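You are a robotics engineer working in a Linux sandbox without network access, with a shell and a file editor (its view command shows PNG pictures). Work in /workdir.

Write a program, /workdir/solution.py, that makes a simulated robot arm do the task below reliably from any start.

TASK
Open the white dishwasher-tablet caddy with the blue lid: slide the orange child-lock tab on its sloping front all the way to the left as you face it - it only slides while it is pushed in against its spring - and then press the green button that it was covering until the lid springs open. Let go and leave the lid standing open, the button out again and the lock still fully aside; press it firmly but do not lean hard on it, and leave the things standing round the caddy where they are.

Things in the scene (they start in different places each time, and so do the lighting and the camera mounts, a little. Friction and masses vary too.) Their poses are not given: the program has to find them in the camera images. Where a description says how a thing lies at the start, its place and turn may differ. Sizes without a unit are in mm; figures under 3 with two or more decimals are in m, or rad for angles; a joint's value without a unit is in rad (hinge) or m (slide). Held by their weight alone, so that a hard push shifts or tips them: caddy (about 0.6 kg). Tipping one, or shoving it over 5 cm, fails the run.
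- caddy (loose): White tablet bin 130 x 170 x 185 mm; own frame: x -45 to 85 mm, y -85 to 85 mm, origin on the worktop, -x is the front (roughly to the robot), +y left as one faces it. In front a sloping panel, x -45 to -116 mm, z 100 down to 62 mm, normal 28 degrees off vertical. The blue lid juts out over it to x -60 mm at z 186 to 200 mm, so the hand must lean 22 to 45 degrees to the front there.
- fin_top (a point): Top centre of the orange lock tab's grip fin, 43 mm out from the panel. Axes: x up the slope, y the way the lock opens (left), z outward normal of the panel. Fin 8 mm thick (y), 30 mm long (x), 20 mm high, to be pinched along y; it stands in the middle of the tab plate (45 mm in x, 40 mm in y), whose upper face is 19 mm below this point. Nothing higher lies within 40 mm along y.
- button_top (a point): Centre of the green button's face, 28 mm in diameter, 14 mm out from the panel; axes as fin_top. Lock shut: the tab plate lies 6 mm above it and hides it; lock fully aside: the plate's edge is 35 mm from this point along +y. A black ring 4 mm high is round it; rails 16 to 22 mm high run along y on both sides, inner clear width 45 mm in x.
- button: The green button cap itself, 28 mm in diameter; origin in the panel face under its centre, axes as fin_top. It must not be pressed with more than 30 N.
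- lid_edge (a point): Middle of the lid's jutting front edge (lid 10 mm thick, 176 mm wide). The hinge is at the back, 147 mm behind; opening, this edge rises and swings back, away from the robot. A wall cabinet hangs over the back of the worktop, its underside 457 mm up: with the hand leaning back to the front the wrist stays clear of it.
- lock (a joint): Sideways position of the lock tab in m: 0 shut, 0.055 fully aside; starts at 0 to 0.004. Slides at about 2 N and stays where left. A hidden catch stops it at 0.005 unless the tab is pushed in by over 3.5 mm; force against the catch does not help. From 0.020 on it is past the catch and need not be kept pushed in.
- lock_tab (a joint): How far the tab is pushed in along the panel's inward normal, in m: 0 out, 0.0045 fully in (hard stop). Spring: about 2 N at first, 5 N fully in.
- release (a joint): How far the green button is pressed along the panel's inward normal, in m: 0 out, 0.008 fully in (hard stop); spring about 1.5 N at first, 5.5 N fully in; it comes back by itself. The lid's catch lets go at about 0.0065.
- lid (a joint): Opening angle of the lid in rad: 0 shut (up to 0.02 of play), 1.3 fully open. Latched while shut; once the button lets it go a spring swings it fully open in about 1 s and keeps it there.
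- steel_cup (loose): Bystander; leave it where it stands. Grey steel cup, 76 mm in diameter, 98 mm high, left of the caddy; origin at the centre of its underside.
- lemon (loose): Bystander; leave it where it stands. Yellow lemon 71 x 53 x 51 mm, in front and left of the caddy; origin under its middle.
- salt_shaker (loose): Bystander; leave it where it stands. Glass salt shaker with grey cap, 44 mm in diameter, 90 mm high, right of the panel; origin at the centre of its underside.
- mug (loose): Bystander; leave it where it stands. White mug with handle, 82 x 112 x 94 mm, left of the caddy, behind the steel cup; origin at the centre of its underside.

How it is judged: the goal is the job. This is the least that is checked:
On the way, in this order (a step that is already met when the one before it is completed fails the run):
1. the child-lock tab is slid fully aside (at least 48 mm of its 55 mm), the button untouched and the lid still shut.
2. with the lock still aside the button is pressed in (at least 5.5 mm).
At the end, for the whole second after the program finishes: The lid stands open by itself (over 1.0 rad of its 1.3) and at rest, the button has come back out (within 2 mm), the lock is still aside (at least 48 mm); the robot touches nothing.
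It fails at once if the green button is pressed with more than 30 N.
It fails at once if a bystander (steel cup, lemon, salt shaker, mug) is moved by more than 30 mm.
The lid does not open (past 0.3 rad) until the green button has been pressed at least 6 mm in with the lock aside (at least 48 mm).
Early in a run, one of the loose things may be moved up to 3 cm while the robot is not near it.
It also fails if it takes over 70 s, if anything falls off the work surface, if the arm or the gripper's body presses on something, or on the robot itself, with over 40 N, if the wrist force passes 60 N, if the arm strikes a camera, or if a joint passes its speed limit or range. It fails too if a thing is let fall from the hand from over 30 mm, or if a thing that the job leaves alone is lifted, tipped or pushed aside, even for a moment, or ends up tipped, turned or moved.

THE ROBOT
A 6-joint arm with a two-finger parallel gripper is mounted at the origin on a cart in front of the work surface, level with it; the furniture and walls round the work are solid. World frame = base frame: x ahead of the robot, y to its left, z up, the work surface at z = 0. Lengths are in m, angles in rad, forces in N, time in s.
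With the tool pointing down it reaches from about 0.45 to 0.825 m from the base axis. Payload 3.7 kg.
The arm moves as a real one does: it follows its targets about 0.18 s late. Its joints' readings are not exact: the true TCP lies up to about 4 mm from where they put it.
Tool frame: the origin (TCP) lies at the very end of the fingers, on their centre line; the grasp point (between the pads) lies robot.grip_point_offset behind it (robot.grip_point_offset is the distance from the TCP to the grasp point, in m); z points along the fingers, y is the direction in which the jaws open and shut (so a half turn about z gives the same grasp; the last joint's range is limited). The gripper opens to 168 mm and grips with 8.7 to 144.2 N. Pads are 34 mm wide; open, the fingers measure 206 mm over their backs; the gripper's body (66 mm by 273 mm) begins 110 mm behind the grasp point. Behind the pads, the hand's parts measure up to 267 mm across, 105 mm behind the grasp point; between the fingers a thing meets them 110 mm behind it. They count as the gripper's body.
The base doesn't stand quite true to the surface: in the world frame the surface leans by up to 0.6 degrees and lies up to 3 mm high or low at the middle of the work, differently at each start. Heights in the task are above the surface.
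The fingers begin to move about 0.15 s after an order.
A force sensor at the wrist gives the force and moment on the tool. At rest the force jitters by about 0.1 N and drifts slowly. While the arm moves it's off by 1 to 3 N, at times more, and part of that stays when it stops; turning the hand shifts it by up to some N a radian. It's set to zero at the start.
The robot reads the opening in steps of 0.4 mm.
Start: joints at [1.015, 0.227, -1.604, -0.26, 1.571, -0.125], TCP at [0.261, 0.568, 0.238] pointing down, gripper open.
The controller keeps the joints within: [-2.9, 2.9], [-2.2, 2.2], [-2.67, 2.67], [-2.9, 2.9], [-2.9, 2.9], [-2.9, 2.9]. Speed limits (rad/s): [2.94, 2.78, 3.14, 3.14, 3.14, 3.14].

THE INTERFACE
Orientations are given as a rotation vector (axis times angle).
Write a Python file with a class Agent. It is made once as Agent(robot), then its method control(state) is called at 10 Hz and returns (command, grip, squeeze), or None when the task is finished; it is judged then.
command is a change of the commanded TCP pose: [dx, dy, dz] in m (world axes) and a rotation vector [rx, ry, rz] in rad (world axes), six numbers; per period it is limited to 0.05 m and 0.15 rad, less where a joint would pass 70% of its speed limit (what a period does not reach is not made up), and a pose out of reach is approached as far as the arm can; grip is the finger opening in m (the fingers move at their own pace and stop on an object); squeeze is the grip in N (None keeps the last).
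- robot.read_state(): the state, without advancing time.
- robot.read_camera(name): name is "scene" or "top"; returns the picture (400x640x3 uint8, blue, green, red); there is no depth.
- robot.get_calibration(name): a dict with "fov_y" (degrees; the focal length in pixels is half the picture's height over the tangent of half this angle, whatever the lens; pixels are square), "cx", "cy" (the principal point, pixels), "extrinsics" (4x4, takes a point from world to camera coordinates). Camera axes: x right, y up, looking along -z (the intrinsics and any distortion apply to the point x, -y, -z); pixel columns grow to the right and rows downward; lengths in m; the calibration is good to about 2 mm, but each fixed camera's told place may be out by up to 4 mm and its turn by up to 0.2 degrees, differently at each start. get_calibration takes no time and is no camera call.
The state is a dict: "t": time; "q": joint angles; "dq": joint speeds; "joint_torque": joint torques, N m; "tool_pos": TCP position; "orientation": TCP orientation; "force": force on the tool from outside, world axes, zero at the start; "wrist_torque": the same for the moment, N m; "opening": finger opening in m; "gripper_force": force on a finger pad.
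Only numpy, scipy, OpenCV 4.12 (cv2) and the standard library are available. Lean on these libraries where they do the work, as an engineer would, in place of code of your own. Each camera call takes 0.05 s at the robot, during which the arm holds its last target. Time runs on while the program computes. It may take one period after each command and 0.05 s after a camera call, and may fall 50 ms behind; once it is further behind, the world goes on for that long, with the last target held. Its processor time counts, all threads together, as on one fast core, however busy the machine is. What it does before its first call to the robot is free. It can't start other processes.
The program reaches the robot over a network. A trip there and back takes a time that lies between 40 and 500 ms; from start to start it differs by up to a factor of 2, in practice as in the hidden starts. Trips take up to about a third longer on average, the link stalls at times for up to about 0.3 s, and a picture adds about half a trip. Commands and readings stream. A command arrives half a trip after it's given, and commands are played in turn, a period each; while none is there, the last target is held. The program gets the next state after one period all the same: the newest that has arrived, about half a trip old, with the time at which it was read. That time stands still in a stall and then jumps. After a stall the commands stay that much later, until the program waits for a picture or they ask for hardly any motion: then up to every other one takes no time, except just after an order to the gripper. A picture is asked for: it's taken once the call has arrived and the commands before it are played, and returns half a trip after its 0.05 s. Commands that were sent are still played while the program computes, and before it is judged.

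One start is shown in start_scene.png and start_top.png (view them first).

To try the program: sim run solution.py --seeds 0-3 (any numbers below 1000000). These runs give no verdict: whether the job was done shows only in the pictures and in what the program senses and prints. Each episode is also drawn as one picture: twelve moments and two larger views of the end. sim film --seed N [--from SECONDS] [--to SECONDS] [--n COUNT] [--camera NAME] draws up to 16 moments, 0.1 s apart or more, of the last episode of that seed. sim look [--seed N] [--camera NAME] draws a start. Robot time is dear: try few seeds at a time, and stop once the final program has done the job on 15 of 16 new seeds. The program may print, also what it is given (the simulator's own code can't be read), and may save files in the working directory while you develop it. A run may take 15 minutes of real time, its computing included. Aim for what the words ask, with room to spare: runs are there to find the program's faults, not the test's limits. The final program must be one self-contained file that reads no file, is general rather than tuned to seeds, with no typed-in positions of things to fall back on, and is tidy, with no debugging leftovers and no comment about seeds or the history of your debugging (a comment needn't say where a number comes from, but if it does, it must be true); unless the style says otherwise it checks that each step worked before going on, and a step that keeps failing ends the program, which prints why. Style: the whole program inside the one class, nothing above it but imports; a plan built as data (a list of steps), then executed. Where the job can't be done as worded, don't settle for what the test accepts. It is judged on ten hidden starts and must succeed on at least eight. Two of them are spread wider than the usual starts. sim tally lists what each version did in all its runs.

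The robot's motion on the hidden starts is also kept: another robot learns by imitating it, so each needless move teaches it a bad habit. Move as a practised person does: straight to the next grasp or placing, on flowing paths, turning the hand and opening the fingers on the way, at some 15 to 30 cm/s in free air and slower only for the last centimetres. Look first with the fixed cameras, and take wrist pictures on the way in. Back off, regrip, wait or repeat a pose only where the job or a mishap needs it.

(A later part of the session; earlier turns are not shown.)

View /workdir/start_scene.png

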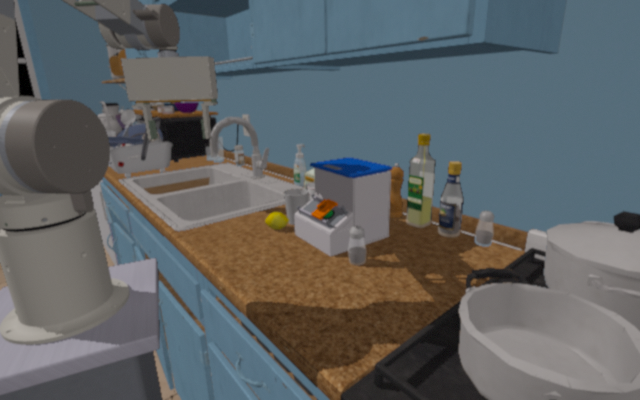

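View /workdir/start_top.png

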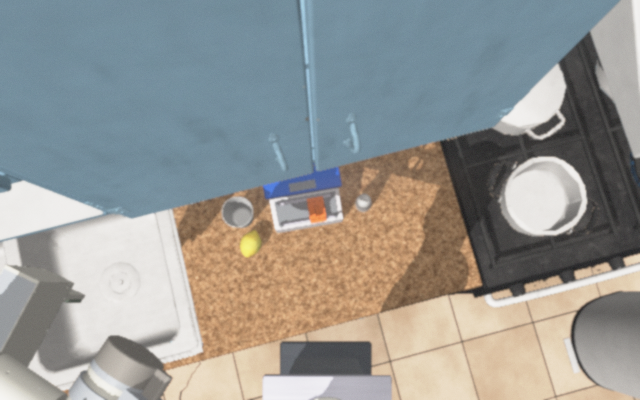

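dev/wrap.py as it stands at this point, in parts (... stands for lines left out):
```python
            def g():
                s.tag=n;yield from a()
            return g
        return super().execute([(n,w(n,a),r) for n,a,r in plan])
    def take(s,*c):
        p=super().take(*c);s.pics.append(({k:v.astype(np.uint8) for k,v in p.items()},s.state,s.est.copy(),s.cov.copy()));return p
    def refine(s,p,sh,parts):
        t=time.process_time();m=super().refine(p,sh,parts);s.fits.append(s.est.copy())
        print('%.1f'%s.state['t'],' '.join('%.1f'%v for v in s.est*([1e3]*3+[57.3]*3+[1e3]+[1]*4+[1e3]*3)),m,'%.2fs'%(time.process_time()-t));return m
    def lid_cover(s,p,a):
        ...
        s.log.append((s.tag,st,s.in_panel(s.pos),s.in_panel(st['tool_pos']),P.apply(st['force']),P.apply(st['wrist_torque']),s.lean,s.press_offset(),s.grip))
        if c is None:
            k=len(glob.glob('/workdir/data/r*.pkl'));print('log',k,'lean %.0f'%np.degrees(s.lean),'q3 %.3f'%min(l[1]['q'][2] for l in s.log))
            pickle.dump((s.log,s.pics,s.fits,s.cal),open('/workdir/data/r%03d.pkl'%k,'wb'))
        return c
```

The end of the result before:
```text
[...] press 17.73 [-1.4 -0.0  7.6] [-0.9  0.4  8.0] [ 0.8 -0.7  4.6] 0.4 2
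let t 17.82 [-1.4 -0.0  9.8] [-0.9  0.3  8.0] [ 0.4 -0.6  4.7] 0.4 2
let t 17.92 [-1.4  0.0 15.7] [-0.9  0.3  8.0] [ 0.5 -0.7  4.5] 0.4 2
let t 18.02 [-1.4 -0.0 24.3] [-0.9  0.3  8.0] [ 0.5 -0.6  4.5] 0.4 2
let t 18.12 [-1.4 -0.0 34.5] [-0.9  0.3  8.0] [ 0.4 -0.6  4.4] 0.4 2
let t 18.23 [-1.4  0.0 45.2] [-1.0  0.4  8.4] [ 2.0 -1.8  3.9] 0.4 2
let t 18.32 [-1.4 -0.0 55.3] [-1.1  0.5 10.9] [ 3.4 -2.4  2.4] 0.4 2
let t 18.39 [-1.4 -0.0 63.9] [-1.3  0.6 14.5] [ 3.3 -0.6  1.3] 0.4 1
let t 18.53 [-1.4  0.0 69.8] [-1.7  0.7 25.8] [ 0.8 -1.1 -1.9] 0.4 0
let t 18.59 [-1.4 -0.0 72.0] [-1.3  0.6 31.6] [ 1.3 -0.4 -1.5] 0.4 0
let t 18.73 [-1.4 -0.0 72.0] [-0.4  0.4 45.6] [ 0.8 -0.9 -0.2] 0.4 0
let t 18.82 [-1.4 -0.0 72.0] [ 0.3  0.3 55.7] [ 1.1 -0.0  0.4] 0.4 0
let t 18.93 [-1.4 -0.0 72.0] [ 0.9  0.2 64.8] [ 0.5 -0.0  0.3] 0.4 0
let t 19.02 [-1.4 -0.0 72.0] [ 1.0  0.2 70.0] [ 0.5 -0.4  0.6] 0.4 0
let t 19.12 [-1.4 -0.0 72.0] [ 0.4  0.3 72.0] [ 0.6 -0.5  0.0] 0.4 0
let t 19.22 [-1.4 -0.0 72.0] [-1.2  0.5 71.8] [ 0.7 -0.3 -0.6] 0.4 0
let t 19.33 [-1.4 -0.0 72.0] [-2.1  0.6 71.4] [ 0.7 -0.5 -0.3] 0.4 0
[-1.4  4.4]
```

View /workdir/pics/film_15_5.png

```bash
cd /workdir; cat > dev/ov.py <<'E'
import sys;sys.path.insert(0,'.');sys.path.insert(0,'dev')
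from off import *
import cv2
rows=[]
for k in sys.argv[1:]:
    log,pics,fits,cal=pickle.load(open('data/r%03d.pkl'%int(k),'rb'));ims=[]
    for i,(p,st,_,_) in enumerate(pics):
        if i==0: continue
        a=Agent(R({'scene_cal':cal['scene'],'top_cal':cal['top'],'state':st}));a.est=fits[min(i,len(fits)-1)];sh=a.shapes()
        for cam,im in p.items():
            c=np.maximum(a.project(a.est,cam,a.place(a.est,np.array([-.07,0,.22]))).astype(int)-80,0)
            im=cv2.resize(im[c[1]:c[1]+160,c[0]:c[0]+160],None,fx=3,fy=3,interpolation=cv2.INTER_CUBIC)
            for part in sh:
                for u in a.project(a.est,cam,a.in_world(a.est,part,a.outline(a.est,cam,part,sh)[0])):
                    q=((u-c+.5)*3-.5).round().astype(int);im[q[1]:q[1]+1,q[0]:q[0]+2]=(0,255,0)
            ims.append(cv2.resize(im,(480,480)))
    rows.append(np.hstack((ims+[0*ims[0]]*4)[:4]))
cv2.imwrite('pics/a.png',np.vstack(rows))
E
python3 dev/ov.py 0
```

View /workdir/pics/a.png

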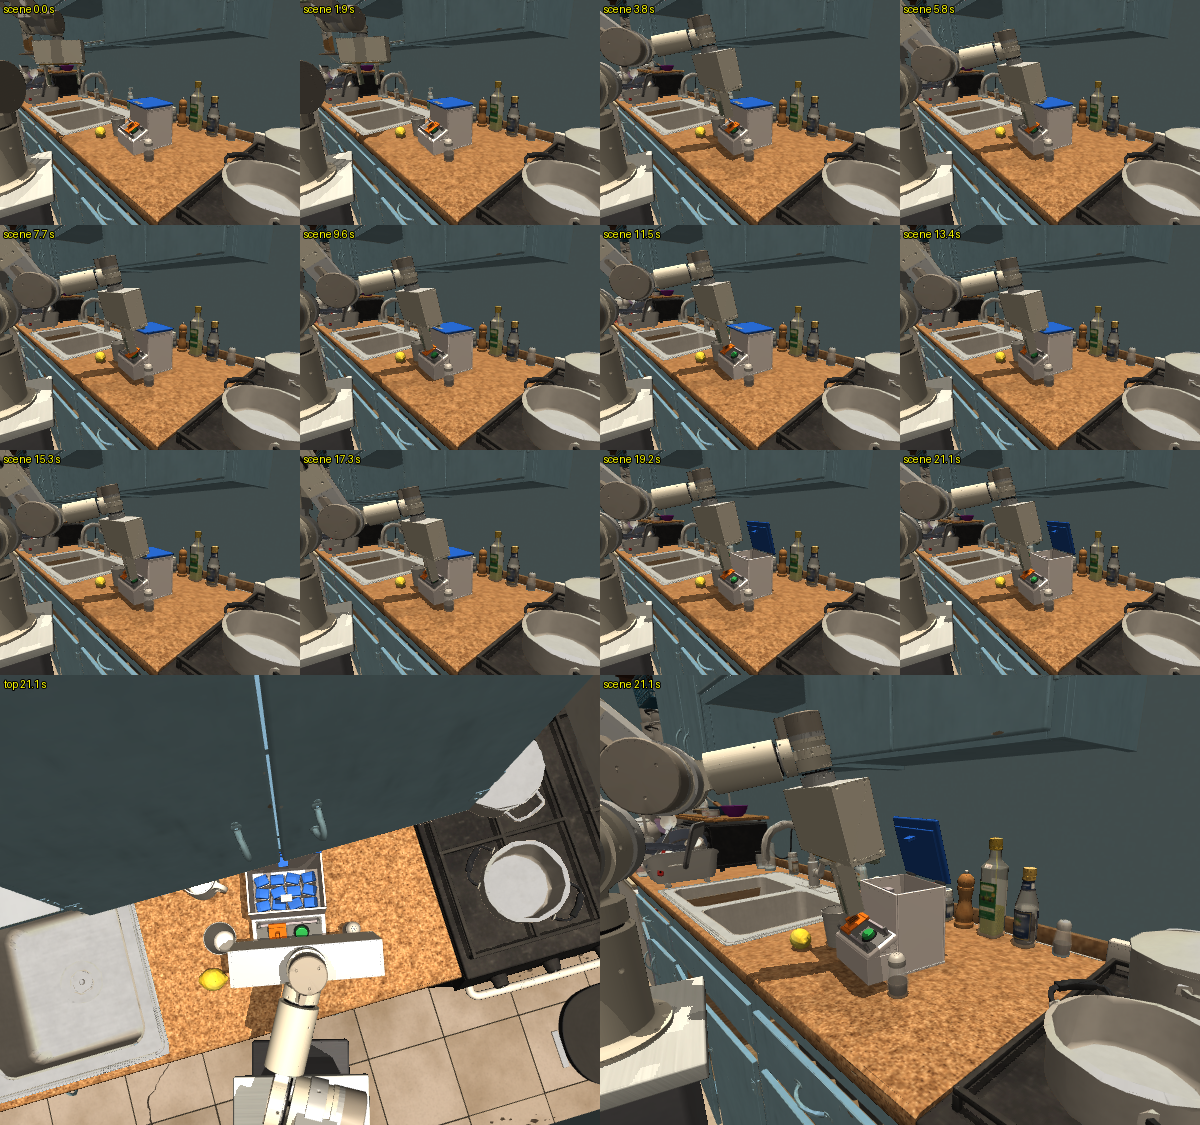

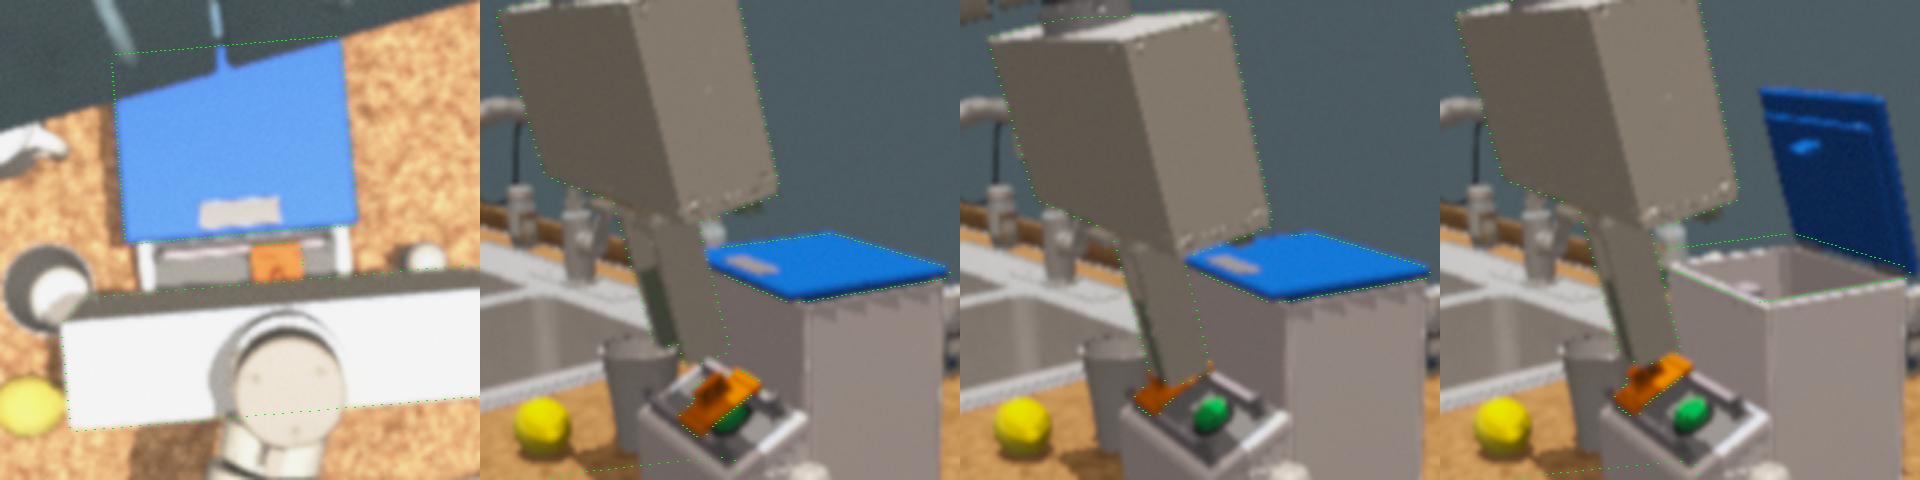

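```bash
cd /workdir; python3 - <<'E'
s=open('solution.py').read()
a=s.index("    def find_caddy");b=s.index("    def panel_rotation")
s=s[:a]+'''    def find_caddy(self):
        views = self.take("top", "scene")
        centre = self.lid_centre(views["scene"][0])
        self.est[:2] = centre[:2]
        self.est[self.YAW] = np.arctan2(centre[1], centre[0])
        self.locate(views, ("lid", "tab"), turn=np.radians(80))
        self.choose_lean()
        yield from ()

    def reach(self):
        """One arc that stays above the lid and comes down in front of it."""
        self.grip = self.JAW_GAP
        goal = self.at(0, self.est[self.LOCK], self.STANDOFF)
        yield from self.move(goal, 0.30, via=[goal + [0, 0, 0.15]], rot=self.hand_rotation())

    def aim(self):
        """Measure the hand against the caddy, which may have been moved since the first look."""
        yield from self.hold(self.SETTLE)
        views = self.take("top", "scene")
        self.pos = np.array(self.state["tool_pos"], float)
        self.rot = Rotation.from_rotvec(self.state["orientation"])
        self.rest_force = np.array(self.state["force"], float)
        self.locate(views, ("lid", "tab", "hand"), turn=np.radians(15))
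        self.choose_lean()

    def pinch_fin(self):
        lock = self.est[self.LOCK]
        height = self.PINCH_HEIGHT + self.FINGER_HALF_WIDTH * np.sin(self.SLOPE - self.lean)
        self.grip = self.JAW_GAP
        yield from self.wait(lambda: self.state["opening"] > 0.7 * self.JAW_GAP, "the jaws do not open")
        yield from self.move(self.at(0, lock, height), 0.10, via=[self.at(0, lock, 0.066)] * 2,
                             rot=self.hand_rotation())
        self.grip = 0.0
        yield from self.wait(lambda: self.holds_fin() and self.state["gripper_force"] > 0.5 * self.SQUEEZE,
                             "the fin is not between the jaws")

    def push_tab(self):
        x, y, z = self.in_panel(self.pos)

        def pushed_in():
            return self.holds_fin() and z - self.tcp()[2] > self.TAB_TRAVEL - 0.001 and self.force()[2] > 2.5

        yield from self.move(self.at(x, y, z - self.TAB_TRAVEL - 0.0007), 0.02)
        yield from self.wait(pushed_in, "the tab's spring is not felt")

    def slide_lock(self):
        """Slide to the end, easing off the push once past the catch."""
        start = self.in_panel(self.pos)
        end = np.array([start[0], self.LOCK_TRAVEL + 0.0003, start[2] + 0.002])
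        via = [self.at(start[0], (start[1] + 2 * end[1]) / 3, start[2])] * 2
        for command in self.move(self.at(*end), 0.07, via=via):
            yield command
            if self.force()[1] < -8.0 and self.tcp()[1] < 0.045:
                raise self.Failure("the tab is stuck at the catch")
        yield from self.wait(lambda: self.holds_fin() and self.tcp()[1] > end[1] - 0.005,
                             "the hand did not take the fin to the end")
        self.est[self.LOCK] = self.LOCK_TRAVEL

    def move_over_button(self):
        """Hop off the fin, shut the fingers on the way, and see that the lock stayed aside."""
        yield from self.let_go()
        over = self.at(0, self.in_panel(self.pos)[1], self.STANDOFF)
        yield from self.move(self.at(self.press_offset()[0], 0, self.STANDOFF - 0.004), 0.16,
                             via=[over, over], rot=self.hand_rotation(), shut_from=0.55)
        yield from self.hold(self.SETTLE)
        self.check_lock()

    def press_button(self):
        """Press until the button's stop is felt. Readings come late, so the target never leads
        the last known position by more than the arm's give can take up at a safe force."""
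        yield from self.wait(lambda: self.state["opening"] < 0.003, "the jaws do not shut")
        x, rise = self.press_offset()
        face = self.BUTTON_HEIGHT + rise
        bottom = face - self.BUTTON_TRAVEL
        self.rest_force = np.array(self.state["force"], float)
        z, step, deadline = self.in_panel(self.pos)[2], 0.0, self.state["t"] + 8.0
        while self.force()[2] < self.PRESS_FORCE:
            known = min(self.tcp()[2], face + 0.004)
            if known < bottom - 0.005 or self.state["t"] > deadline:
                raise self.Failure("the button's stop is not felt")
            floor = max(known - 0.006, min(bottom + 0.002, known - 0.0015))
            step = np.clip(0.3 * (z - bottom - 0.001), 0.0003, min(step + 0.003, 0.010))
            z = min(z, max(z - step, floor))
            yield self.command(self.at(x, 0, z))
        if self.tcp()[2] > face - 0.003:
            raise self.Failure("the fingers met something beside the button")

    def let_lid_open(self):
        yield from self.withdraw()
        yield from self.hold(self.SETTLE)
        view = self.take("scene")["scene"]
        if self.lid_cover(view, self.LID_OPEN) < 0.6 or self.lid_cover(view, 0.0) > 0.6:
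            raise self.Failure("the lid is not standing open")

    def let_go(self):
        if self.holds_fin():
            self.grip = self.JAW_GAP
            yield from self.hold(2)

    def withdraw(self):
        x, y, _ = self.in_panel(self.pos)
        yield from self.move(self.at(x, y, self.STANDOFF), 0.15)

    def recover(self):
        """Come clear of the panel, to where the cameras can see how the lock stands."""
        yield from self.let_go()
        yield from self.withdraw()
        self.loosen(self.LOCK, 0.02)

    def holds_fin(self):
        return abs(self.state["opening"] - self.FIN_THICKNESS) < 0.003

    def lock_is_aside(self):
        return self.est[self.LOCK] > self.LOCK_TRAVEL - 0.004

    # ------------------------------------------------------------------ motion

    def command(self, pos, rot=None):
        rot = self.rot if rot is None else rot
        change = np.r_[pos - self.pos, (rot * self.rot.inv()).as_rotvec()]
        self.pos, self.rot = pos, rot
        return change, self.grip, self.SQUEEZE

    def hold(self, periods):
        for _ in range(periods):
            yield self.command(self.pos)

    def wait(self, condition, complaint):
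        for _ in range(self.PATIENCE):
            if condition():
                return
            yield self.command(self.pos)
        raise self.Failure(complaint)

    def move(self, goal, speed, via=(), rot=None, shut_from=np.inf):
        """Follow a Bezier curve, easing up to a top speed and down again, turning on the way."""
        curve = np.array([self.pos, *via, goal])[:, None]
        t = np.linspace(0, 1, 100)[:, None]
        while len(curve) > 1:
            curve = (1 - t) * curve[:-1] + t * curve[1:]
        curve = curve[0]
        length = np.r_[0, np.cumsum(np.linalg.norm(np.diff(curve, axis=0), axis=1))]
        start = self.rot
        turn = np.zeros(3) if rot is None else (rot * start.inv()).as_rotvec()
        cruise = max(length[-1] / speed, np.linalg.norm(turn) / 0.4 if length[-1] < 0.2 else 0, 0.15)
        ramp = min(cruise, 0.7)
        times = np.arange(np.ceil((cruise + ramp) / self.DT)) * self.DT + self.DT / 2
        pace = np.sin(np.pi / 2 * np.minimum(np.minimum(times, times[::-1]) / ramp, 1)) ** 2
        for share in np.cumsum(pace) / pace.sum():
            if share >= shut_from:
                self.grip = 0.0
            pos = np.array([np.interp(share * length[-1], length, c) for c in curve.T])
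            yield self.command(pos, Rotation.from_rotvec(share * turn) * start)

'''+s[b:]
s=s.replace('''    def push(self):
        """Wrist force along the panel's outward normal."""
        return self.panel_rotation().inv().apply(self.state["force"])[2]
''','''    def tcp(self):
        return self.in_panel(self.state["tool_pos"])

    def force(self):
        """Contact force on the hand in panel axes."""
        return self.panel_rotation().inv().apply(self.state["force"] - self.rest_force)
''')
s=s.replace('''    DEADLINE = 55.0
''','''    DEADLINE = 55.0
    SETTLE, PATIENCE = 2, 25  # periods: for the arm to catch up, and to wait for an effect
''')
s=s.replace('''    # Working heights over the panel, jaw gap round the fin, grip force.
    STANDOFF, HOVER, PINCH_HEIGHT = 0.072, 0.048, 0.029
    JAW_GAP, SQUEEZE = 0.028, 25.0
''','''    # Working heights over the panel, jaw gap round the fin, and forces.
    STANDOFF, PINCH_HEIGHT, JAW_GAP = 0.072, 0.029, 0.028
    SQUEEZE, PRESS_FORCE = 25.0, 8.5
''')
a=s.index("        # Each step:");b=s.index("        self.run =")
s=s[:a]+'''        self.rest_force = np.zeros(3)
        # Each step: its name, its action, what makes it needless on a second pass,
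        # and the step to take up again from if it fails.
        plan = [
            ("find the caddy", self.find_caddy, None, "find the caddy"),
            ("reach for the lock", self.reach, None, "find the caddy"),
            ("aim", self.aim, None, "aim"),
            ("pinch the fin", self.pinch_fin, self.lock_is_aside, "aim"),
            ("push the tab in", self.push_tab, self.lock_is_aside, "aim"),
            ("slide the lock aside", self.slide_lock, self.lock_is_aside, "aim"),
            ("uncover the button", self.move_over_button, None, "aim"),
            ("press the button", self.press_button, None, "aim"),
            ("let the lid open", self.let_lid_open, None, "aim"),
        ]
'''+s[b:]
s=s.replace("[name for name, _, _ in plan]","[step[0] for step in plan]").replace("name, action, resume = plan[index]","name, action, needless, resume = plan[index]").replace("                yield from action()\n","                if not (needless and needless()):\n                    yield from action()\n").replace("self.back_off()","self.recover()")
# per-picture hand pose
s=s.replace('''        pictures = {cam: self.robot.read_camera(cam).astype(np.float32) for cam in cams}
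        self.state = self.robot.read_state()
        return pictures
''','''        """For each camera a view: its picture and the parts' shapes when it was taken."""
        views = {}
        for cam in cams:
            picture = self.robot.read_camera(cam).astype(np.float32)
            self.state = self.robot.read_state()
            views[cam] = picture, self.shapes()
        return views
''')
s=s.replace("def contrast(self, est, colours, shapes, offsets)","def contrast(self, est, views, colours, offsets)").replace('''self.outline(est, cam, part, shapes)
            if len''','''self.outline(est, cam, part, views[cam][1])
            if len''')
s=s.replace("def search_caddy(self, pictures, shapes, turn)","def search_caddy(self, views, turn)").replace("for cam, picture in pictures.items()","for cam, (picture, _) in views.items()").replace("self.contrast(est, colours, shapes,","self.contrast(est, views, colours,").replace("self.contrast(self.est, colours, shapes,","self.contrast(self.est, views, colours,").replace("def search_lock(self, pictures, shapes)","def search_lock(self, views)").replace("def refine(self, pictures, shapes, parts)","def refine(self, views, parts)")
s=s.replace('''{key: self.find_edges(prior + root @ change, *key, images, shapes, reach)
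                     for key, images in channels.items()}''','''{(cam, part): self.find_edges(prior + root @ change, cam, part, images, views[cam][1], reach)
                     for (cam, part), images in channels.items()}''')
a=s.index("    def locate(");
s=s[:a]+'''    def locate(self, views, parts, turn):
        """Find the caddy afresh round its last place, keeping what is known of the cameras."""
        self.search_caddy(views, turn)
        if self.cov[self.LOCK, self.LOCK] > 0.005 ** 2:
            self.search_lock(views)
        self.loosen([0, 1], 0.02)
        self.loosen(self.YAW, 0.2)
        matched = self.refine(views, parts)
        for part in parts:
            if matched[part] < self.MIN_EDGE_POINTS[part]:
                raise self.Failure(f"the {part} is not clear in the pictures")

    def check_lock(self):
        views = self.take("scene")
        self.search_lock(views)
        self.loosen([0, 1], 0.0007)
        self.loosen(self.YAW, 0.01)
        self.loosen(self.LOCK, 0.01)
        if self.refine(views, ("lid", "tab"))["lid"] < self.MIN_EDGE_POINTS["lid"]:
            raise self.Failure("the caddy has shifted")
        if not self.lock_is_aside():
            raise self.Failure(f"the lock is only {1e3 * self.est[self.LOCK]:.0f} mm aside")

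    def lid_cover(self, view, angle):
        """The blue share of where the lid would show at an opening angle, the hand left out."""
        picture, shapes = view
        plane = self.corners((np.linspace(-0.055, 0.02, 8), np.linspace(-0.075, 0.075, 12), [self.HINGE[2]]))
        plane = Rotation.from_rotvec([0, angle, 0]).apply(plane - self.HINGE) + self.HINGE
        pixels = self.project(self.est, "scene", self.place(self.est, plane))
        pixels = pixels[self.outside(pixels, self.hulls(self.est, "scene", "hand", shapes["hand"]), 2.0)]
        return np.count_nonzero(self.lookup(self.blue_mask(picture), pixels)) / max(len(pixels), 1)
'''
s=s.replace("    EDGE_NOISE = 1.0\n",'    EDGE_NOISE = 1.0\n    MIN_EDGE_POINTS = {"lid": 30, "tab": 10, "hand": 50}\n')
open('solution.py','w').write(s)
w=open('dev/wrap.py').read()
w=w.replace("[(n,w(n,a),r) for n,a,r in plan]","[(n,w(n,a),k,r) for n,a,k,r in plan]").replace("{k:v.astype","{k:v[0].astype").replace("p,sh,parts","p,parts")
w=w.replace("            pickle.dump","""            for tag in('pinch','push','slide','press','let'):
                L=[l for l in s.log if l[0].startswith(tag)]
                if L: F=np.array([l[4] for l in L]);print(' ',tag,'n',len(L),'Fmin',F.min(0).round(1),'Fmax',F.max(0).round(1),'end',(L[-1][3]*1e3).round(1))
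            L=[l for l in s.log if l[0][:3] in('pre','let')]
            if L: l=max(L,key=lambda l:l[4][2]);print('  lowest vs predicted stop %.1f at %.1f N'%(1e3*(l[3][2]-l[7][1]-.006),l[4][2]))
            pickle.dump""")
open('dev/wrap.py','w').write(w)
E
sh dev/run.sh 0-2; python3 dev/show.py 1 aim pinch push slide unc press let; python3 dev/ov.py 1 2 3
```

View /workdir/pics/a.png

```text
seed 0: ran (16.87 s, 0.28 s of it while the program computed)
  peaks (forces smoothed over 0.04 s; joint_speed as a share of its limit): {'wrist_N': 17.3, 'joint_speed': 0.36}
  printed:
    0.6 648.9 -124.3 1.0 -0.5 0.4 0.4 1.0 0.3 -1.5 0.3 0.5 0.0 0.0 0.0 {'lid': 226, 'tab': 79} 0.05s
    5.2 644.5 -124.0 -0.7 -0.6 0.3 0.6 1.1 1.4 -2.5 0.5 -1.4 0.7 1.5 1.3 {'lid': 202, 'tab': 47, 'hand': 202} 0.08s
    11.2 645.3 -124.4 -0.7 -0.5 0.3 0.6 57.7 1.5 -2.5 0.5 -1.4 0.7 1.4 1.3 {'lid': 103, 'tab': 21} 0.03s
    cover 1.3 1.0
    cover 0.0 0.0
    The lid stands open and the lock is aside.
    log 1 lean 28 q3 -2.559
      pinch n 16 Fmin [ 0.6 -2.3 -0.7] Fmax [ 2.6 -1.3  0.8] end [ 0.4  1.2 29.6]
      push n 8 Fmin [ 1.5 -2.   1.9] Fmax [ 5.8 -0.9  4.2] end [ 0.3  1.3 26.3]
      slide n 16 Fmin [ 3.4 -4.9  5. ] Fmax [ 7.8 -0.6 17.2] end [ 1.1 49.  24.8]
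      press n 28 Fmin [ 0.8 -3.2 -0.9] Fmax [ 4.9 -0.9  6.1] end [0.7 0.  6.8]
      let n 12 Fmin [ 0.9 -3.9 -1. ] Fmax [ 6.1 -0.9 14.2] end [ 2.6 -0.6 68.1]
      lowest vs predicted stop 0.2 at 14.2 N
seed 1: ran (21.63 s, 0.57 s of it while the program computed)
  peaks (forces smoothed over 0.04 s; joint_speed as a share of its limit): {'wrist_N': 17.55, 'joint_speed': 0.27}
  printed:
    0.4 580.1 97.7 0.1 41.4 -0.2 0.2 3.2 1.2 0.0 -0.1 1.5 0.0 0.0 0.0 {'lid': 208, 'tab': 77} 0.05s
    4.3 579.3 95.2 -0.1 41.5 -0.3 0.2 3.4 1.3 -0.3 -1.1 1.1 0.6 2.7 1.2 {'lid': 130, 'tab': 42, 'hand': 214} 0.09s
    9.8 579.6 95.6 -0.0 41.5 -0.3 0.2 53.0 1.3 -0.3 -1.0 1.2 0.7 2.8 1.2 {'lid': 31, 'tab': 27} 0.03s
    cover 1.3 0.0
    Could not let the lid open: the lid is not standing open.
    15.4 592.8 85.0 0.6 42.7 -0.3 0.2 71.6 1.5 -0.1 -0.9 1.1 0.5 3.1 1.5 {'lid': 34, 'tab': 62, 'hand': 196} 0.06s
    16.4 593.0 85.4 0.7 42.9 -0.3 0.2 50.3 1.5 -0.1 -0.9 1.1 0.5 3.1 1.4 {'lid': 15, 'tab': 2} 0.02s
    Could not uncover the button: the caddy has shifted.
    17.3 592.2 84.5 0.9 42.2 -0.3 0.2 70.7 1.6 -0.0 -0.9 1.0 0.4 3.2 1.6 {'lid': 31, 'tab': 76, 'hand': 183} 0.09s
    18.2 592.4 84.8 1.0 42.4 -0.4 0.2 62.9 1.6 -0.0 -0.9 1.0 0.4 3.1 1.6 {'lid': 12, 'tab': 8} 0.03s
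    Could not uncover the button: the caddy has shifted.
    19.1 592.0 84.5 1.2 42.3 -0.4 0.2 70.9 1.7 0.1 -0.9 0.9 0.2 3.3 1.7 {'lid': 33, 'tab': 74, 'hand': 184} 0.08s
    19.9 592.2 84.8 1.3 42.5 -0.4 0.2 61.6 1.8 0.1 -0.9 0.9 0.2 3.3 1.7 {'lid': 13, 'tab': 7} 0.03s
    Could not uncover the button: the caddy has shifted.
    Giving up: 'uncover the button' keeps failing.
    log 3 lean 28 q3 -2.630
      pinch n 14 Fmin [-2.  -0.3 -1.2] Fmax [-0.5  0.8  1.2] end [ 0.   3.3 30.5]
      push n 7 Fmin [-1.5 -0.7  2.1] Fmax [0.3 1.  4. ] end [ 0.1  3.3 27.4]
      slide n 15 Fmin [ 0.3 -2.4  4.6] Fmax [ 3.   1.6 17.6] end [ 1.1 48.2 25.9]
      press n 32 Fmin [-1.6 -1.7 -1.7] Fmax [1.5 1.2 6.2] end [-0.2 -0.1  5.2]
      let n 15 Fmin [-1.5 -2.5 -1.7] Fmax [ 2.6  2.1 14.6] end [-0.9  0.4 71. ]
      lowest vs predicted stop -2.3 at 14.6 N
seed 2: ran (16.53 s, 0.28 s of it while the program computed)
  peaks (forces smoothed over 0.04 s; joint_speed as a share of its limit): {'wrist_N': 20.04, 'joint_speed': 0.33}
  printed:
    0.5 536.2 -138.3 -2.3 -24.2 0.6 0.0 1.5 -1.5 -0.3 -0.5 -1.7 0.0 0.0 0.0 {'lid': 301, 'tab': 82} 0.05s
    4.5 534.8 -137.7 -2.6 -24.2 0.7 0.1 1.4 -0.8 -0.5 -0.4 -2.3 -0.2 1.1 1.1 {'lid': 301, 'tab': 52, 'hand': 195} 0.09s
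    10.4 535.4 -138.0 -2.6 -24.1 0.7 0.1 56.8 -0.8 -0.6 -0.5 -2.3 -0.2 0.9 1.0 {'lid': 120, 'tab': 26} 0.03s
    cover 1.3 0.98
    cover 0.0 0.0
    The lid stands open and the lock is aside.
    log 2 lean 12 q3 -2.635
      pinch n 15 Fmin [-1.4 -1.7 -1.4] Fmax [ 0.2 -0.2  1.2] end [ 0.1  1.6 34. ]
      push n 8 Fmin [-1.  -0.5  2.1] Fmax [3.  0.9 4.7] end [ 0.   1.6 30.4]
      slide n 16 Fmin [ 0.7 -3.6  3.9] Fmax [ 4.8  1.  20.6] end [ 1.  49.6 29.8]
      press n 34 Fmin [-2.3 -1.6 -0.1] Fmax [2.5 0.1 8.4] end [-1.2  0.2  8.2]
      let n 12 Fmin [-1.5 -1.4 -1.6] Fmax [ 5.7  0.  17.4] end [ 1.   0.4 70.5]
      lowest vs predicted stop -2.9 at 17.4 N
seed 0 drawn, picture: /workdir/pics/film_18_0.png
seed 1 drawn, picture: /workdir/pics/film_18_1.png
seed 2 drawn, picture: /workdir/pics/film_18_2.png
3 run
aim    4.24 [-0.0  1.0 72.0] [ 8.9  7.4 95.4] [ 2.9 -3.7  0.3] 28.0 0
aim    4.35 [-0.0  1.0 72.0] [ 3.3  2.8 82.2] [ 1.0 -3.1 -2.1] 28.0 0
pinch  4.42 [ 6.1  2.1 73.0] [ 6.2  2.7 77.4] [ 0.6 -1.4 -0.7] 28.0 0
pinch  5.35 [ 4.8  1.8 71.5] [ 6.2  2.3 73.0] [ 1.9 -1.6  0.5] 28.0 0
pinch  5.44 [ 2.1  1.4 67.4] [ 6.2  2.3 73.0] [ 1.6 -1.8  0.5] 28.0 0
pinch  5.53 [ 0.6  1.2 60.3] [ 6.2  2.3 73.0] [ 1.7 -1.9  0.1] 28.0 0
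pinch  5.65 [ 0.1  1.1 51.9] [ 6.1  2.3 72.9] [ 1.6 -1.7  0.7] 28.0 0
pinch  5.72 [ 0.0  1.1 43.5] [ 5.8  2.4 72.4] [ 2.5 -2.2  0.5] 28.0 0
pinch  5.85 [ 0.0  1.1 36.1] [ 4.6  2.4 70.2] [ 2.0 -1.5  0.6] 28.0 0
pinch  5.94 [ 0.0  1.1 31.3] [ 2.6  2.2 65.9] [ 2.6 -1.4  0.7] 28.0 0
pinch  6.04 [ 0.0  1.1 29.2] [ 0.1  1.8 58.4] [ 2.2 -2.0  0.6] 28.0 0
pinch  6.15 [-0.0  1.1 29.0] [-1.3  1.7 49.2] [ 2.0 -1.4  0.8] 28.0 0
pinch  6.23 [-0.0  1.1 29.0] [-2.0  1.9 42.3] [ 1.2 -2.3  0.4] 28.0 0
pinch  6.34 [-0.0  1.1 29.0] [-2.7  2.1 34.5] [ 1.7 -1.7 -0.2] 28.0 0
pinch  6.45 [-0.0  1.1 29.0] [-2.5  2.0 30.1] [ 1.6 -1.4 -0.5] 28.0 0
pinch  6.55 [-0.0  1.1 29.0] [-1.3  1.7 29.0] [ 1.3 -2.0  0.0] 28.0 0
pinch  6.64 [-0.0  1.1 29.0] [-0.2  1.4 29.3] [ 2.0 -1.7  0.3] 26.9 0
pinch  6.75 [-0.0  1.1 29.0] [ 0.4  1.2 29.6] [ 2.0 -1.3  0.3] 13.5 0
push   6.84 [ 0.0  1.1 28.9] [ 0.5  1.2 29.5] [ 1.5 -0.9  1.9] 7.9 25
push   6.90 [ 0.0  1.1 27.9] [ 0.4  1.2 29.4] [ 2.2 -1.4  2.5] 7.9 25
push   7.01 [-0.0  1.1 26.4] [ 0.4  1.2 29.2] [ 3.1 -1.6  2.3] 7.9 25
push   7.13 [-0.0  1.1 24.9] [ 0.4  1.2 29.1] [ 3.7 -1.3  2.5] 7.9 25
push   7.24 [-0.0  1.1 23.9] [ 0.3  1.3 29.0] [ 4.3 -1.3  2.3] 7.9 25
push   7.35 [ 0.0  1.1 23.8] [ 0.3  1.3 28.5] [ 4.2 -1.7  3.0] 7.9 25
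push   7.45 [ 0.0  1.1 23.8] [ 0.3  1.3 27.5] [ 4.5 -2.0  3.4] 7.9 25
push   7.53 [ 0.0  1.1 23.8] [ 0.3  1.3 26.3] [ 5.8 -1.9  4.2] 7.9 25
slide  7.65 [-0.0  1.2 23.8] [ 0.4  1.2 24.8] [ 4.0 -1.2 15.9] 7.9 25
slide  7.75 [ 0.0  1.9 23.8] [ 1.0  1.1 24.5] [ 4.7 -0.6 17.2] 7.9 25
slide  7.83 [-0.0  3.8 23.8] [ 1.2  1.1 24.4] [ 4.8 -0.6 16.9] 7.9 25
slide  7.95 [ 0.0  7.2 23.8] [ 1.2  1.0 24.4] [ 4.8 -0.7 16.5] 7.9 25
slide  8.04 [-0.0 12.1 23.8] [ 1.3  1.0 24.4] [ 4.4 -0.9 16.5] 7.9 25
slide  8.13 [ 0.0 18.1 23.8] [ 1.3  1.1 24.4] [ 4.2 -2.0 15.1] 7.9 25
slide  8.23 [ 0.0 24.8 23.8] [ 1.4  1.4 24.4] [ 4.0 -3.4 11.8] 7.9 25
slide  8.34 [ 0.0 31.6 24.0] [ 1.5  3.5 24.3] [ 4.0 -4.1 12.0] 7.9 25
slide  8.44 [ 0.0 38.3 24.2] [ 1.5  7.0 24.3] [ 3.4 -4.0 11.3] 7.9 25
slide  8.55 [ 0.0 44.4 24.6] [ 1.6 12.3 24.3] [ 3.8 -3.8 10.7] 7.9 25
slide  8.65 [ 0.0 49.2 25.1] [ 1.6 18.3 24.3] [ 3.6 -4.9 10.5] 7.9 25
slide  8.72 [ 0.0 52.6 25.5] [ 1.6 23.3 24.3] [ 4.9 -3.5 11.0] 7.9 25
slide  8.84 [ 0.0 54.5 25.7] [ 1.5 31.2 24.4] [ 4.4 -3.3  8.2] 7.9 25
slide  8.93 [ 0.0 55.2 25.8] [ 1.5 37.4 24.5] [ 5.3 -3.4  5.9] 7.9 25
slide  9.05 [ 0.0 55.3 25.8] [ 1.3 44.3 24.6] [ 6.4 -3.8  5.4] 7.9 25
slide  9.15 [ 0.0 55.3 25.8] [ 1.1 49.0 24.8] [ 7.8 -2.8  5.0] 7.9 25
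uncov  9.24 [ 0.0 55.3 25.8] [ 1.1 52.0 25.0] [ 7.1 -2.9  4.9] 7.9 25
uncov  9.32 [ 0.0 55.3 25.8] [ 1.1 53.6 25.2] [ 7.4 -2.8  4.8] 7.9 25
uncov  9.45 [ 0.0 55.3 26.1] [ 1.1 54.7 25.4] [ 7.2 -3.1  4.6] 7.9 25
uncov  9.53 [ 0.0 55.3 28.4] [ 1.1 54.9 25.4] [ 7.4 -3.4  4.1] 7.9 25
uncov  9.65 [ 0.0 55.3 34.3] [ 0.8 54.9 25.3] [ 2.7 -4.0  2.1] 9.7 1
uncov  9.71 [ 0.0 55.1 44.0] [ 0.1 54.8 25.2] [ 1.6 -3.7  1.7] 16.5 1
uncov  9.83 [ 0.0 53.6 56.8] [-0.7 55.1 25.0] [ 2.1 -2.0  0.1] 26.9 0
uncov  9.95 [-0.0 45.1 67.6] [-1.1 55.7 26.0] [ 1.9 -2.0 -0.2] 28.0 0
uncov 10.04 [ 0.0 31.0 69.6] [-1.4 56.4 28.9] [ 1.6 -0.8 -0.9] 28.0 0
uncov 10.12 [ 0.0 18.2 69.2] [-1.5 56.4 34.0] [ 2.0 -0.7 -1.6] 28.0 0
uncov 10.21 [-0.0  8.4 68.6] [-1.3 56.0 41.5] [ 0.7 -0.9 -0.6] 28.0 0
uncov 10.33 [ 0.0  2.6 68.2] [ 0.0 52.4 56.0] [ 1.7 -0.6 -0.7] 28.0 0
uncov 10.44 [ 0.0  0.3 68.0] [ 2.8 42.7 66.9] [3.2 0.1 2.5] 26.9 0
uncov 10.53 [ 0.0  0.0 68.0] [ 2.2 31.6 70.0] [ 2.7 -1.9  1.5] 16.1 0
uncov 10.65 [ 0.0  0.0 68.0] [ 0.1 17.5 68.9] [ 2.7 -3.1  0.6] 2.2 0
uncov 10.72 [ 0.0  0.0 68.0] [-0.7 11.2 68.0] [ 2.5 -3.0  1.4] 0.4 0
press 10.84 [ 0.0  0.0 65.3] [-2.1  4.5 67.4] [ 1.5 -2.6 -0.2] 0.4 0
press 11.32 [ 0.0 -0.0 59.3] [-1.3  1.3 67.7] [ 1.1 -1.7 -0.1] 0.4 0
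press 11.42 [ 0.0  0.0 50.3] [-1.2  1.1 67.9] [ 1.3 -1.9 -0.2] 0.4 0
press 11.50 [ 0.0 -0.0 40.3] [-1.0  0.9 67.9] [ 1.2 -1.3 -0.1] 0.4 0
press 11.62 [ 0.0  0.0 30.3] [ 0.2  0.1 67.1] [ 1.5 -1.8  0.8] 0.4 0
press 11.72 [-0.0 -0.0 23.3] [ 1.0 -0.4 63.9] [ 2.5 -2.1  1.5] 0.4 0
press 11.82 [-0.0  0.0 18.4] [ 1.1 -0.4 58.0] [ 1.5 -2.2  1.3] 0.4 0
press 11.93 [-0.0  0.0 15.0] [ 0.4 -0.1 48.1] [ 2.7 -2.4  0.5] 0.4 0
press 12.02 [-0.0 -0.0 12.6] [-0.2  0.1 38.8] [ 1.5 -2.8 -0.5] 0.4 0
press 12.12 [-0.0  0.0 12.0] [-1.3  0.5 28.5] [ 2.3 -2.1 -0.9] 0.4 0
press 12.22 [-0.0  0.0 12.0] [-1.8  0.7 21.5] [ 1.9 -1.6  0.0] 0.4 0
press 12.32 [ 0.0 -0.0 11.2] [-1.4  0.5 17.2] [ 1.6 -1.0  0.0] 0.4 0
press 12.43 [-0.0 -0.0  9.9] [-0.5  0.3 14.6] [ 0.8 -1.1  2.5] 0.4 1
press 12.51 [ 0.0 -0.0  9.0] [-0.0  0.2 13.3] [ 1.6 -0.9  3.1] 0.4 2
press 12.59 [ 0.0 -0.0  8.4] [ 0.2  0.2 12.7] [ 1.3 -1.1  3.6] 0.4 2
press 12.72 [ 0.0 -0.0  8.0] [ 0.6  0.0 12.3] [ 1.6 -1.2  4.3] 0.4 2
press 12.82 [ 0.0 -0.0  8.0] [ 0.7  0.0 11.4] [ 2.1 -1.5  4.2] 0.4 2
press 12.90 [ 0.0 -0.0  8.0] [ 0.6  0.0 10.4] [ 3.7 -2.2  4.8] 0.4 2
press 13.03 [ 0.0 -0.0  7.7] [0.6 0.0 9.2] [ 4.9 -3.2  5.1] 0.4 2
press 13.12 [0.0 0.0 7.4] [0.6 0.0 8.6] [ 4.9 -2.5  5.5] 0.4 3
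press 13.22 [ 0.0 -0.0  7.1] [0.6 0.0 8.3] [ 4.5 -2.8  6.1] 0.4 3
press 13.31 [ 0.0 -0.0  6.8] [0.6 0.0 8.2] [ 4.8 -2.8  4.8] 0.4 2
press 13.40 [-0.0  0.0  6.6] [0.6 0.0 8.1] [ 4.1 -2.5  5.1] 0.4 2
press 13.52 [ 0.0 -0.0  6.4] [0.6 0.0 7.9] [ 4.1 -2.1  5.4] 0.4 2
press 13.61 [-0.0 -0.0  6.1] [0.6 0.0 7.6] [ 4.2 -2.4  5.3] 0.4 2
press 13.72 [-0.0  0.0  5.8] [0.6 0.0 7.3] [ 4.0 -2.7  5.4] 0.4 3
press 13.82 [-0.0  0.0  5.5] [0.6 0.0 7.0] [ 4.4 -2.7  5.3] 0.4 3
press 13.93 [-0.0 -0.0  5.3] [0.7 0.0 6.8] [ 4.2 -2.6  5.9] 0.4 3
let t 14.00 [-0.0  0.0  5.7] [0.7 0.0 6.7] [ 2.3 -1.4 10.4] 0.4 5
let t 14.10 [ 0.0 -0.0  9.5] [ 0.9 -0.0  6.5] [ 2.9 -1.1 11.5] 0.4 5
let t 14.22 [ 0.0  0.0 18.2] [ 1.2 -0.1  6.3] [ 3.3 -1.0 13.0] 0.4 6
let t 14.31 [ 0.0 -0.0 31.3] [ 1.3 -0.1  6.2] [ 3.6 -1.2 14.2] 0.4 7
let t 14.42 [-0.0  0.0 46.0] [ 1.4 -0.1  6.2] [ 3.4 -0.9 13.9] 0.4 7
let t 14.53 [-0.0 -0.0 59.1] [1.1 0.1 7.0] [ 6.1 -3.9  4.6] 0.4 2
let t 14.62 [ 0.0 -0.0 67.8] [-0.2  0.5 10.5] [ 4.3 -2.8  1.8] 0.4 1
let t 14.72 [ 0.0 -0.0 71.5] [-1.6  0.9 18.8] [ 1.3 -2.1 -1.0] 0.4 0
let t 14.82 [ 0.0 -0.0 72.0] [-1.1  0.6 32.6] [ 0.9 -1.3  0.3] 0.4 0
let t 14.92 [ 0.0 -0.0 72.0] [ 0.2  0.2 45.8] [ 1.2 -2.6 -0.4] 0.4 0
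let t 15.03 [ 0.0 -0.0 72.0] [ 1.7 -0.3 59.7] [ 1.2 -2.2  0.8] 0.4 0
let t 15.12 [ 0.0 -0.0 72.0] [ 2.6 -0.6 68.1] [ 1.4 -1.4  1.7] 0.4 0
[-0.0  0.0]
```

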